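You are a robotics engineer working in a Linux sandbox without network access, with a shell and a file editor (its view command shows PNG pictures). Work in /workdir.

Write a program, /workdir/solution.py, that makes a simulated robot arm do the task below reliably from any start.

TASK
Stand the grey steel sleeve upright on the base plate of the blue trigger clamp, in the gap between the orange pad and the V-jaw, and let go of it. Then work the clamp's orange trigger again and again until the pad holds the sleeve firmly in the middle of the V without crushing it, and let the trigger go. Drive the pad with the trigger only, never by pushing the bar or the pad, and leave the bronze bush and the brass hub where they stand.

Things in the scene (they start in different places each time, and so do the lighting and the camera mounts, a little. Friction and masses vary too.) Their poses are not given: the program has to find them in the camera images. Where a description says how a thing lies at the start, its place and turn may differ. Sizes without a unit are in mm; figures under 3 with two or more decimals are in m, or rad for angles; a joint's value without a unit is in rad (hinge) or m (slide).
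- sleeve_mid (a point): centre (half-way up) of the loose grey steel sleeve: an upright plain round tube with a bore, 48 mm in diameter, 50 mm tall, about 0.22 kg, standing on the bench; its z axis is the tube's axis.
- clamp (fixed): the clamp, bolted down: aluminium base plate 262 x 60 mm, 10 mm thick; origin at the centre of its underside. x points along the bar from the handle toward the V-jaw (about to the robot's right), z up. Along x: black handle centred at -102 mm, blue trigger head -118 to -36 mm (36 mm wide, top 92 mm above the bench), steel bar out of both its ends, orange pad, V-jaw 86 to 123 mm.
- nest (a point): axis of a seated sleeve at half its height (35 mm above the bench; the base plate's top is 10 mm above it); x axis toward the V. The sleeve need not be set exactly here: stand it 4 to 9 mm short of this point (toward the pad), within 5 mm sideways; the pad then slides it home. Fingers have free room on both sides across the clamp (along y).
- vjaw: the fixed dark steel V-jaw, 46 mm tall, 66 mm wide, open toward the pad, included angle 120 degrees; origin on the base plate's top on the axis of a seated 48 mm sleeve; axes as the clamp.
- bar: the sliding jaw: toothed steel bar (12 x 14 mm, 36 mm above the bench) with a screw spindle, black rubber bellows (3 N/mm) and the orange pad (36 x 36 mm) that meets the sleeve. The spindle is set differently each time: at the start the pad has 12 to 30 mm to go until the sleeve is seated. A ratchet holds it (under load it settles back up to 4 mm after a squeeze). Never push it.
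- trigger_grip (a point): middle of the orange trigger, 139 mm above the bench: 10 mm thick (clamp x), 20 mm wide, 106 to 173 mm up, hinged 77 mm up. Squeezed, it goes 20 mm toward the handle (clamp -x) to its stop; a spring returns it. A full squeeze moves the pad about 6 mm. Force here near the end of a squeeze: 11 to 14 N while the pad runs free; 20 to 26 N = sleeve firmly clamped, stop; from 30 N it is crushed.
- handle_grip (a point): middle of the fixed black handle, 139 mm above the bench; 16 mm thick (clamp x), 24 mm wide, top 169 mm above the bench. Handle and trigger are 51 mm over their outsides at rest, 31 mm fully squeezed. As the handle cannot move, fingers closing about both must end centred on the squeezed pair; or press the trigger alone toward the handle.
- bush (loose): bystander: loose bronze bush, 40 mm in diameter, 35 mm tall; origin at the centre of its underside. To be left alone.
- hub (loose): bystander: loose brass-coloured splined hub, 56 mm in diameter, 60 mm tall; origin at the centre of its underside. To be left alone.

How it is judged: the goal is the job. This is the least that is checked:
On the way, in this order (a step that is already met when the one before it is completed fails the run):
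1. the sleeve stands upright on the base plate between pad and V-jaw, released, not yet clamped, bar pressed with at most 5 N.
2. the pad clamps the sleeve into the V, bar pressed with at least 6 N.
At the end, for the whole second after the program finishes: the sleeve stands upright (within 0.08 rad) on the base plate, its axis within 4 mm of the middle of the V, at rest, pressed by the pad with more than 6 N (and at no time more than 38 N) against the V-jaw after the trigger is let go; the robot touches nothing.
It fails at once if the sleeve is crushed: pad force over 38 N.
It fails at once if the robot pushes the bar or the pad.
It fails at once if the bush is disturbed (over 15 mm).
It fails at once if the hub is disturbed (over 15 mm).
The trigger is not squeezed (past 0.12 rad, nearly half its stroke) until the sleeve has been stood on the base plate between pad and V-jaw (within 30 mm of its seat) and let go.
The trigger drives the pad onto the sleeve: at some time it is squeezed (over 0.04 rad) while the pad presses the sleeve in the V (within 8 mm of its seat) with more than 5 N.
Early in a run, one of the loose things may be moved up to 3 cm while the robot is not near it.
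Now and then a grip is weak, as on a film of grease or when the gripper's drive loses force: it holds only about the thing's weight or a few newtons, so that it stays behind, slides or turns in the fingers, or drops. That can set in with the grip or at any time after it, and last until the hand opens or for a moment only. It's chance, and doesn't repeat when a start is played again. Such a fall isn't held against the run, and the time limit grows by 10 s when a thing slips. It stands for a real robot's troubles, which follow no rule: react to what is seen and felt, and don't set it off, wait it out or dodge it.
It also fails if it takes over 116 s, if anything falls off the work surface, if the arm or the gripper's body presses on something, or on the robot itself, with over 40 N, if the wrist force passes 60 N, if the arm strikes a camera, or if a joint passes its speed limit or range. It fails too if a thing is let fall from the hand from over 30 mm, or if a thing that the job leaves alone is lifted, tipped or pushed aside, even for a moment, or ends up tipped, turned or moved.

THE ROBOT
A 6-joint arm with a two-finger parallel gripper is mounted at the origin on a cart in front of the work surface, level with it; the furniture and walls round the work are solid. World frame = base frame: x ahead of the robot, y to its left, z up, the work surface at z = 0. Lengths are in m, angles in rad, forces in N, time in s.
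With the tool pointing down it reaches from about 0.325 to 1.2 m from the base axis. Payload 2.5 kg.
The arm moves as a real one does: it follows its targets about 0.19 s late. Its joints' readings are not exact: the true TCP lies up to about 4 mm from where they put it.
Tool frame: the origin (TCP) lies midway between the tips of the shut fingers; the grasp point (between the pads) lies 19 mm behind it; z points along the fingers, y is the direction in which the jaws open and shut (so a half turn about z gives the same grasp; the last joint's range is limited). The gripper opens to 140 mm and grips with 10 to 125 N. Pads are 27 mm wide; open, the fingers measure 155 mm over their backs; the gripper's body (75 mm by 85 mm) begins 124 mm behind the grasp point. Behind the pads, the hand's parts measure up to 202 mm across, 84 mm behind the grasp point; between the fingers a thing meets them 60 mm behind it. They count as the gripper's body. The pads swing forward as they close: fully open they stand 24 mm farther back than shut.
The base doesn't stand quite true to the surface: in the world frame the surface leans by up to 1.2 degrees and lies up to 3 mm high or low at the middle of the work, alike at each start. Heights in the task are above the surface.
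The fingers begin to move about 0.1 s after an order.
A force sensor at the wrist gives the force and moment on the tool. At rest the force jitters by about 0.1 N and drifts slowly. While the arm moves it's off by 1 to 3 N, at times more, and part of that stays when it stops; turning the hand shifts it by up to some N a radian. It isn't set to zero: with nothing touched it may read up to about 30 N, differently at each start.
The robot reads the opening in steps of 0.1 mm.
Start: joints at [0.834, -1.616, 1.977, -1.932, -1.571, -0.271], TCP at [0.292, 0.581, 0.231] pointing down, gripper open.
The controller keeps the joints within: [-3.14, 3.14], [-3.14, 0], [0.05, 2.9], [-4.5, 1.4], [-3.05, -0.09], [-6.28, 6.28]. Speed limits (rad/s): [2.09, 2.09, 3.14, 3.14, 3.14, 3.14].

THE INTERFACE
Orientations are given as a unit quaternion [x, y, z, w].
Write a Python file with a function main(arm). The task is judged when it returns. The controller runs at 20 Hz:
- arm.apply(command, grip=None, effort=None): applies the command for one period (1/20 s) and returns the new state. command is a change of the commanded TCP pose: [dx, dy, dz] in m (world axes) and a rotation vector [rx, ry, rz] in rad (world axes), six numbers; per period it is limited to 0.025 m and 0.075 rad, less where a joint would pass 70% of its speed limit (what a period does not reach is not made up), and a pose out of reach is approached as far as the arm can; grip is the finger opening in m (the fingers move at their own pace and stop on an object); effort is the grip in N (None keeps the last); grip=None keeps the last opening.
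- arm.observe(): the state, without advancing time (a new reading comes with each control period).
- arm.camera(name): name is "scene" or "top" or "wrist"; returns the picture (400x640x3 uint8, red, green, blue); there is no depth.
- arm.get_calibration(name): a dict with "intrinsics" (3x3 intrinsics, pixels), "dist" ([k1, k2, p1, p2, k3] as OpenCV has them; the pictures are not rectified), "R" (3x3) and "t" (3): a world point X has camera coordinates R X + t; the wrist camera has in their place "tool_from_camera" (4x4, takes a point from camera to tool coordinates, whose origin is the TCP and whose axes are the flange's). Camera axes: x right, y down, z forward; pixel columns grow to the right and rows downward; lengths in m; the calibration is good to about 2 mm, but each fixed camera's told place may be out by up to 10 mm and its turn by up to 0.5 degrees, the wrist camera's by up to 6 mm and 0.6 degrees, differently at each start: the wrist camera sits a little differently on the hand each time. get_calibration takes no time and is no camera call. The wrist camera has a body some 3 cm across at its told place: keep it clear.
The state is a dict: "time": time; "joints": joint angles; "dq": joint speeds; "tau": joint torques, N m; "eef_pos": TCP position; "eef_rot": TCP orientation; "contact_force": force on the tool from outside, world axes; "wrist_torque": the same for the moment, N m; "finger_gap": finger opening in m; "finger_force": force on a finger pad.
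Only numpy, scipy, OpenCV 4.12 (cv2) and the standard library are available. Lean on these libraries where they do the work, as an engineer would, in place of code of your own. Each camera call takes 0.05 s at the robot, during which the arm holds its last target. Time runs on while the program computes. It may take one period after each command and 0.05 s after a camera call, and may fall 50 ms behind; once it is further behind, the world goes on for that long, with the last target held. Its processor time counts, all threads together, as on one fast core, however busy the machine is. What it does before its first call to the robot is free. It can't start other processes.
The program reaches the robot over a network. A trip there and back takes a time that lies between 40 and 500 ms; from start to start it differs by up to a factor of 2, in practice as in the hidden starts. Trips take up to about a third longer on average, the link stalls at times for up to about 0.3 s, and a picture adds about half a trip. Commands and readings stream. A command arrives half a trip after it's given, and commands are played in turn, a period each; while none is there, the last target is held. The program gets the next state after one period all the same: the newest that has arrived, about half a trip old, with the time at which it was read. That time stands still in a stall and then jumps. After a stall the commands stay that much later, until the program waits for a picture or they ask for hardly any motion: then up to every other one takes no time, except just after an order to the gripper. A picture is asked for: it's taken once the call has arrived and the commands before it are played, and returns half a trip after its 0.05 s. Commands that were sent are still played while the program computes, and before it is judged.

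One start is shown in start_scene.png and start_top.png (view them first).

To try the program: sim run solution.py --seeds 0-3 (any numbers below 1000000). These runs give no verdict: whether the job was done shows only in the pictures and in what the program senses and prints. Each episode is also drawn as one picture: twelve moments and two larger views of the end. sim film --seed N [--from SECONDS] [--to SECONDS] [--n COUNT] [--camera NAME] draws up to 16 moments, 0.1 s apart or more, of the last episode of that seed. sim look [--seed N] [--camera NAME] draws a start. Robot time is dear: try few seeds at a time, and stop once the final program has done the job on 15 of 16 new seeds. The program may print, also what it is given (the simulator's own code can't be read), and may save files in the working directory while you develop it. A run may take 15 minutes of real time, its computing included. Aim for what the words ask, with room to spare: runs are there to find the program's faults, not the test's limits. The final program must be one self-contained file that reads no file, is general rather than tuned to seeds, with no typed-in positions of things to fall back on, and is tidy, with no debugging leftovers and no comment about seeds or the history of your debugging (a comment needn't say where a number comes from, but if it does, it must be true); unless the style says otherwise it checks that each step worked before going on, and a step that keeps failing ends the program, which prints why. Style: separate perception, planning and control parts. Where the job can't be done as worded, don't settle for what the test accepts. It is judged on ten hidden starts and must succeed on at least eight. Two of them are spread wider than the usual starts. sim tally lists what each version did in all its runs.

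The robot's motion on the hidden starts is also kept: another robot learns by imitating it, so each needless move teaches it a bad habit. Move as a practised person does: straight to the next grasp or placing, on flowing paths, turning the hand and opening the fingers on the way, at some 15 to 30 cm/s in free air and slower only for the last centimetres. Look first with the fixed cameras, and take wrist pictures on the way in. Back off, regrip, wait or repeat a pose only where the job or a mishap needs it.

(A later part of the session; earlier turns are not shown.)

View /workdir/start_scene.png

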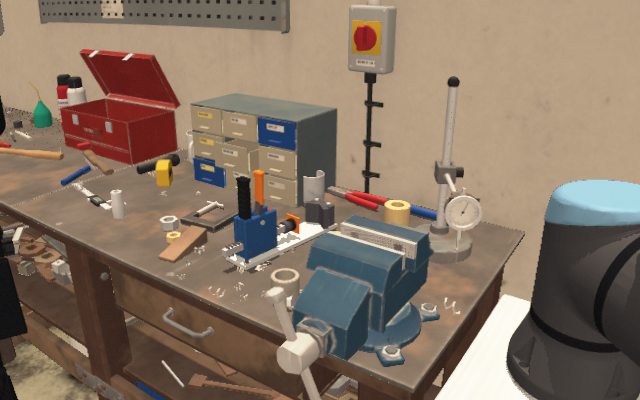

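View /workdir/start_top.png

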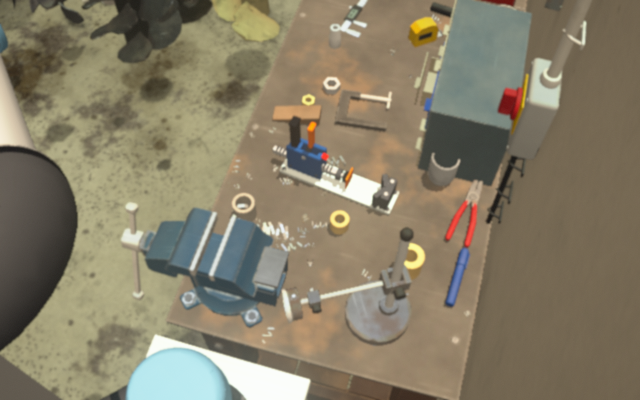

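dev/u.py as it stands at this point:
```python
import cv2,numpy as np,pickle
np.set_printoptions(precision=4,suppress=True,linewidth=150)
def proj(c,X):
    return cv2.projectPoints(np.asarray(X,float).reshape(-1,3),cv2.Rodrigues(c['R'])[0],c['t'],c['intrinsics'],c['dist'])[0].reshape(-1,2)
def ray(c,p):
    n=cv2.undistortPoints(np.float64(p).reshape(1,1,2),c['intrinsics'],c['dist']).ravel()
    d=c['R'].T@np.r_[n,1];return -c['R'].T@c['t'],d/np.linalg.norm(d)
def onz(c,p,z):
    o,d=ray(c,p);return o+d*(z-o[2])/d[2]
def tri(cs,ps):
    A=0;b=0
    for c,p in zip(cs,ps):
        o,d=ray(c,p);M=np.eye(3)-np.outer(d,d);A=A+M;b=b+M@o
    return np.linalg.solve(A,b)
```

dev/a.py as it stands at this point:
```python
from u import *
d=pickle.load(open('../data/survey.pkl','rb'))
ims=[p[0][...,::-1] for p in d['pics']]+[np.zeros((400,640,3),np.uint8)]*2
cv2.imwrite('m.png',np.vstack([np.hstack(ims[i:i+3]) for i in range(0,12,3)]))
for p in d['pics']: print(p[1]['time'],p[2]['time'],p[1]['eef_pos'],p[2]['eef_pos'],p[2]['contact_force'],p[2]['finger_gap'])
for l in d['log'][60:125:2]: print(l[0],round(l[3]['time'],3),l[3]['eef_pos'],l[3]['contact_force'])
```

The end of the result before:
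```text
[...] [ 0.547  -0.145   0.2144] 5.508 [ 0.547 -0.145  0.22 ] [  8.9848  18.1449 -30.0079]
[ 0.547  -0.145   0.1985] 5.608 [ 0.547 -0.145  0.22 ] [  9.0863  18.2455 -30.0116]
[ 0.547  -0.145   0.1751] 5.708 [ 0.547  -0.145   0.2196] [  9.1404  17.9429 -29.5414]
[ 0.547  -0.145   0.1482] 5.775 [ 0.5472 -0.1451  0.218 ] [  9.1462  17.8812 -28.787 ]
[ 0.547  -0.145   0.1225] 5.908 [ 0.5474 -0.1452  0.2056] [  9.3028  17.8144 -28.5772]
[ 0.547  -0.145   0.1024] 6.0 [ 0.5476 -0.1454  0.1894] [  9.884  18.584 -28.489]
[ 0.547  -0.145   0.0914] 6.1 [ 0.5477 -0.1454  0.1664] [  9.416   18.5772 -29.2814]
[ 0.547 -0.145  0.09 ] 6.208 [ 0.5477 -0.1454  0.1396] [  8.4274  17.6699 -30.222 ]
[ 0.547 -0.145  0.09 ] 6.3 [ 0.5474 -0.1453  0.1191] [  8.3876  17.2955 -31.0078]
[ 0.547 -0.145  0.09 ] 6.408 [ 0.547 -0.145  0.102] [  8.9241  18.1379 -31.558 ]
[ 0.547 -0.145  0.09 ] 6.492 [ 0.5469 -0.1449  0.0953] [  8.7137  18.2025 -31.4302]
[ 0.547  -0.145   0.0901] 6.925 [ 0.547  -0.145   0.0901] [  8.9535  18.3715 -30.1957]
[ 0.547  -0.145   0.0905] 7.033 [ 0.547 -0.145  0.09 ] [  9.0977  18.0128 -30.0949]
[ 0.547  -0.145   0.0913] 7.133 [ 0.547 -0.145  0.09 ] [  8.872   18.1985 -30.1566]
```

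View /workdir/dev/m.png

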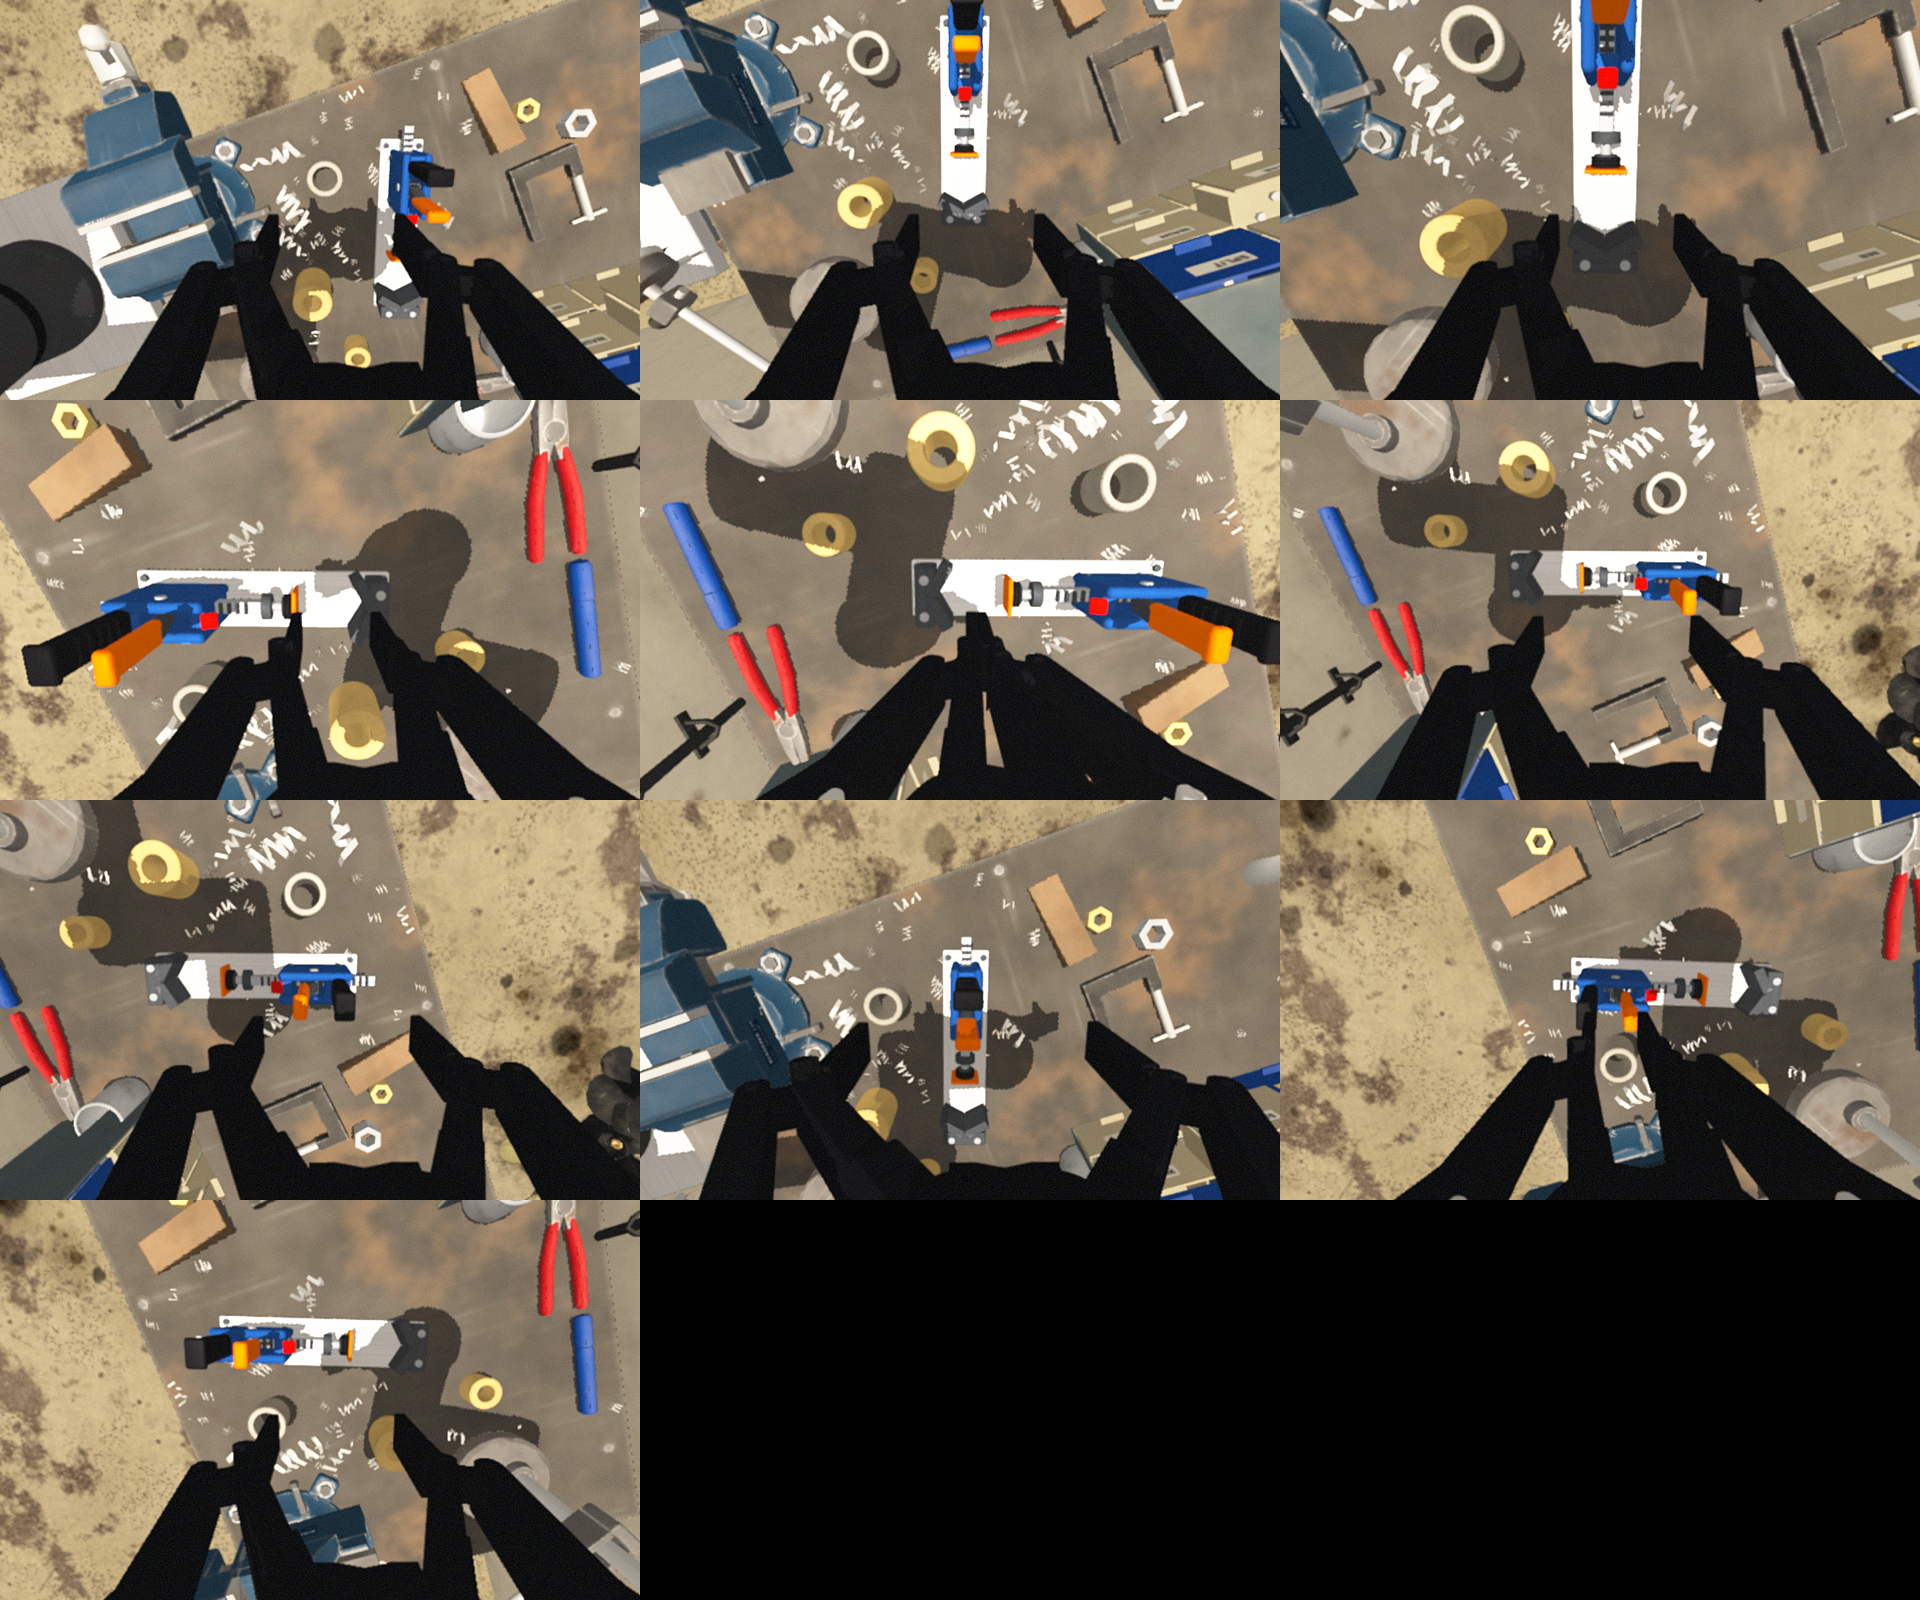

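```bash
cd /workdir/dev; cat > a.py <<'E'
from u import *
from scipy.spatial.transform import Rotation as Rot
d=pickle.load(open('../data/survey.pkl','rb'))
for l in d['log']:
    if 19.3<l[3]['time']<22.2: print(l[0],round(Rot.from_quat(l[1]).as_euler('xyz',degrees=True)[2],1),round(l[3]['time'],3),l[3]['eef_pos'],Rot.from_quat(l[3]['eef_rot']).as_euler('xyz',degrees=True),l[3]['joints'],round(l[3]['finger_gap'],4))
P=[p[0][...,::-1] for p in d['pics']]
z=lambda im,k:cv2.resize(im,None,fx=k,fy=k,interpolation=cv2.INTER_CUBIC)
cv2.imwrite('m.png',np.vstack([z(P[3][150:300,10:410],5),z(P[4][140:290,240:640],5)]))
cv2.imwrite('m2.png',np.hstack([z(P[2][0:300,260:390],6),z(P[1][0:300,260:390],6)]))
E
python3 a.py
```

View /workdir/dev/m.png

View /workdir/dev/m2.png

```text
[0.6  0.01 0.21] 70.8 19.65 [0.6  0.01 0.21] [-179.9995    0.0003   71.0079] [-0.2775 -1.6901  2.0841 -1.9648 -1.5708  4.7664] 0.1399
[0.6  0.01 0.21] 70.4 19.692 [0.6  0.01 0.21] [179.9991  -0.0005  71.0048] [-0.2775 -1.6901  2.0841 -1.9648 -1.5708  4.7664] 0.1399
[0.6  0.01 0.21] 69.6 19.742 [0.6  0.01 0.21] [-179.9998   -0.0004   71.0021] [-0.2775 -1.6901  2.0841 -1.9648 -1.5708  4.7665] 0.1399
[0.6  0.01 0.21] 68.6 19.8 [0.6  0.01 0.21] [179.9999  -0.0002  71.0013] [-0.2775 -1.6901  2.0841 -1.9648 -1.5708  4.7665] 0.1399
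[0.6  0.01 0.21] 67.2 19.85 [0.6  0.01 0.21] [179.9995  -0.0005  70.9904] [-0.2775 -1.6901  2.0841 -1.9649 -1.5708  4.7667] 0.1399
[0.6  0.01 0.21] 65.6 19.892 [0.6  0.01 0.21] [179.9981  -0.0014  70.9468] [-0.2775 -1.6901  2.0841 -1.9649 -1.5708  4.7674] 0.1341
[0.6  0.01 0.21] 63.7 19.933 [0.6  0.01 0.21] [179.9985  -0.0007  70.8339] [-0.2775 -1.6901  2.0841 -1.9649 -1.5708  4.7694] 0.1239
[0.6  0.01 0.21] 61.5 19.983 [0.6  0.01 0.21] [179.9993  -0.0005  70.5562] [-0.2775 -1.6901  2.0841 -1.9649 -1.5708  4.7742] 0.1114
[0.6  0.01 0.21] 59.1 20.042 [0.6  0.01 0.21] [179.9991  -0.0009  70.0063] [-0.2775 -1.6901  2.0841 -1.9649 -1.5708  4.7838] 0.0968
[0.6  0.01 0.21] 56.5 20.083 [0.6  0.01 0.21] [-179.9995    0.0002   69.4196] [-0.2775 -1.6901  2.0841 -1.9648 -1.5708  4.7941] 0.0864
[0.6  0.01 0.21] 53.6 20.15 [0.6  0.01 0.21] [179.9999  -0.0006  68.0997] [-0.2775 -1.6901  2.0841 -1.9649 -1.5708  4.8171] 0.0698
[0.6  0.01 0.21] 50.6 20.2 [0.6  0.01 0.21] [-179.9986   -0.0011   66.7948] [-0.2775 -1.6901  2.0841 -1.9648 -1.5708  4.8399] 0.0573
[0.6  0.01 0.21] 47.4 20.242 [0.6  0.01 0.21] [179.9998   0.0002  65.5014] [-0.2775 -1.6901  2.0841 -1.9649 -1.5708  4.8625] 0.0468
[0.6  0.01 0.21] 44.1 20.267 [0.6  0.01 0.21] [-180.       -0.001    64.6363] [-0.2775 -1.6901  2.0841 -1.9648 -1.5708  4.8776] 0.0405
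[0.6  0.01 0.21] 40.6 20.342 [0.6  0.01 0.21] [179.9986  -0.0008  61.6606] [-0.2775 -1.6901  2.0841 -1.9649 -1.5708  4.9295] 0.0302
[0.6  0.01 0.21] 37.0 20.375 [0.6  0.01 0.21] [180.      -0.0006  60.1604] [-0.2775 -1.6901  2.0841 -1.9648 -1.5708  4.9557] 0.0301
[0.6  0.01 0.21] 33.4 20.442 [0.6  0.01 0.21] [179.9996  -0.0009  56.8548] [-0.2775 -1.6901  2.0841 -1.9649 -1.5708  5.0134] 0.0301
[0.6  0.01 0.21] 29.7 20.5 [0.6  0.01 0.21] [-179.9994   -0.0007   53.6557] [-0.2775 -1.6901  2.0841 -1.9649 -1.5708  5.0692] 0.0301
[0.6  0.01 0.21] 26.0 20.533 [0.6  0.01 0.21] [-180.       -0.0013   51.7103] [-0.2775 -1.6901  2.0841 -1.9648 -1.5708  5.1032] 0.0301
[0.6  0.01 0.21] 22.3 20.575 [0.6  0.01 0.21] [-179.9998   -0.0011   49.1696] [-0.2775 -1.6901  2.0841 -1.9649 -1.5708  5.1475] 0.0301
[0.6  0.01 0.21] 18.6 20.642 [0.6  0.01 0.21] [179.9998  -0.0003  44.8819] [-0.2775 -1.6901  2.0841 -1.9649 -1.5708  5.2223] 0.0301
[0.6  0.01 0.21] 15.0 20.675 [0.6  0.01 0.21] [179.9993  -0.0007  42.6477] [-0.2775 -1.6901  2.0841 -1.9649 -1.5708  5.2613] 0.0301
[0.6  0.01 0.21] 11.4 20.75 [0.6  0.01 0.21] [179.9998  -0.0013  37.4487] [-0.2775 -1.6901  2.0841 -1.9649 -1.5708  5.3521] 0.0301
[0.6  0.01 0.21] 7.9 20.8 [0.6  0.01 0.21] [-179.9996   -0.001    33.8806] [-0.2775 -1.6901  2.0841 -1.9649 -1.5708  5.4144] 0.0301
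[0.6  0.01 0.21] 4.6 20.842 [0.6  0.01 0.21] [180.      -0.0009  30.8632] [-0.2775 -1.6901  2.0841 -1.9649 -1.5708  5.467 ] 0.0301
[0.6  0.01 0.21] 1.4 20.892 [0.6  0.01 0.21] [179.9992  -0.0013  27.2154] [-0.2775 -1.6901  2.0841 -1.9649 -1.5708  5.5307] 0.0301
[0.6  0.01 0.21] -1.6 20.95 [0.6  0.01 0.21] [179.9992  -0.0013  22.9488] [-0.2775 -1.6901  2.0841 -1.9649 -1.5708  5.6051] 0.0301
[0.6  0.01 0.21] -4.5 21.0 [0.6  0.01 0.21] [179.9996  -0.0003  19.3142] [-0.2775 -1.6901  2.0841 -1.9649 -1.5708  5.6686] 0.0301
[0.6  0.01 0.21] -7.1 21.042 [0.6  0.01 0.21] [179.9989  -0.0014  16.3183] [-0.2775 -1.6901  2.0841 -1.9649 -1.5708  5.7209] 0.0301
[0.6  0.01 0.21] -9.5 21.1 [0.6  0.01 0.21] [179.9998  -0.0014  12.2059] [-0.2775 -1.6901  2.0841 -1.9649 -1.5708  5.7927] 0.0301
[0.6  0.01 0.21] -11.7 21.15 [0.6  0.01 0.21] [179.9992  -0.0013   8.7794] [-0.2775 -1.6901  2.0841 -1.9649 -1.5708  5.8524] 0.0301
[0.6  0.01 0.21] -13.6 21.192 [0.6  0.01 0.21] [179.9997  -0.0006   6.0152] [-0.2775 -1.6901  2.0841 -1.9649 -1.5708  5.9007] 0.0301
[0.6  0.01 0.21] -15.2 21.225 [0.6  0.01 0.21] [-179.9997   -0.001     3.8707] [-0.2775 -1.6901  2.0841 -1.9649 -1.5708  5.9381] 0.0301
[0.6  0.01 0.21] -16.6 21.283 [0.6  0.01 0.21] [179.9999  -0.001    0.2831] [-0.2775 -1.6901  2.0841 -1.9649 -1.5708  6.0007] 0.0301
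[0.6  0.01 0.21] -17.6 21.35 [0.6  0.01 0.21] [-179.9997   -0.0002   -3.5229] [-0.2775 -1.6901  2.0841 -1.9649 -1.5708  6.0672] 0.0301
[0.6  0.01 0.21] -18.4 21.4 [0.6  0.01 0.21] [-179.9999   -0.0017   -6.1433] [-0.2775 -1.6901  2.0841 -1.9649 -1.5708  6.1129] 0.0301
[0.6  0.01 0.21] -18.8 21.45 [0.6  0.01 0.21] [179.999   -0.0013  -8.5446] [-0.2775 -1.6901  2.0841 -1.9649 -1.5708  6.1548] 0.0301
[0.6  0.01 0.21] -19.0 21.475 [0.6  0.01 0.21] [-179.9994   -0.0014   -9.6607] [-0.2776 -1.6901  2.0841 -1.9649 -1.5708  6.1742] 0.0301
[0.6  0.01 0.21] -19.0 21.517 [0.5999 0.0098 0.21  ] [-179.9807   -0.0017  -11.3608] [-0.2781 -1.6902  2.0843 -1.9648 -1.5705  6.2033] 0.0301
[0.6  0.01 0.21] -19.0 21.575 [0.5996 0.0085 0.21  ] [-179.9077   -0.0066  -13.332 ] [-0.2812 -1.6912  2.0851 -1.9647 -1.5692  6.2347] 0.0301
[0.6  0.01 0.21] -19.0 21.642 [0.5987 0.0057 0.21  ] [-179.7422   -0.007   -15.0048] [-0.2882 -1.6934  2.087  -1.9644 -1.5663  6.2569] 0.0301
[0.6  0.01 0.21] -19.0 21.7 [0.5978 0.0028 0.21  ] [-179.5822   -0.0052  -16.0369] [-0.2952 -1.6955  2.0888 -1.9641 -1.5635  6.2679] 0.0301
[0.6  0.01 0.21] -19.0 21.733 [0.5974 0.0014 0.21  ] [-179.5017   -0.0046  -16.4717] [-0.2987 -1.6966  2.0897 -1.9639 -1.5621  6.2719] 0.0301
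[0.6  0.01 0.21] -19.0 21.783 [ 0.5969 -0.0003  0.21  ] [-179.4066   -0.0029  -16.9431] [-0.3029 -1.6979  2.0908 -1.9637 -1.5604  6.276 ] 0.0301
[0.6  0.01 0.21] -19.0 21.842 [ 0.5965 -0.0016  0.21  ] [-179.333    -0.0029  -17.1903] [-0.3061 -1.6988  2.0917 -1.9636 -1.5592  6.2771] 0.0301
[0.6  0.01 0.21] -19.0 21.867 [ 0.5963 -0.002   0.21  ] [-179.3116   -0.0024  -17.2478] [-0.307  -1.6991  2.0919 -1.9636 -1.5588  6.2772] 0.0301
[0.5991 0.0092 0.21  ] -19.0 22.15 [ 0.596  -0.0032  0.21  ] [-179.2361   -0.0033  -17.4401] [-0.3101 -1.7001  2.0927 -1.9634 -1.5575  6.2775] 0.0301
[0.5965 0.007  0.21  ] -19.0 22.15 [ 0.596  -0.0032  0.21  ] [-179.2361   -0.0033  -17.4401] [-0.3101 -1.7001  2.0927 -1.9634 -1.5575  6.2775] 0.0301
```

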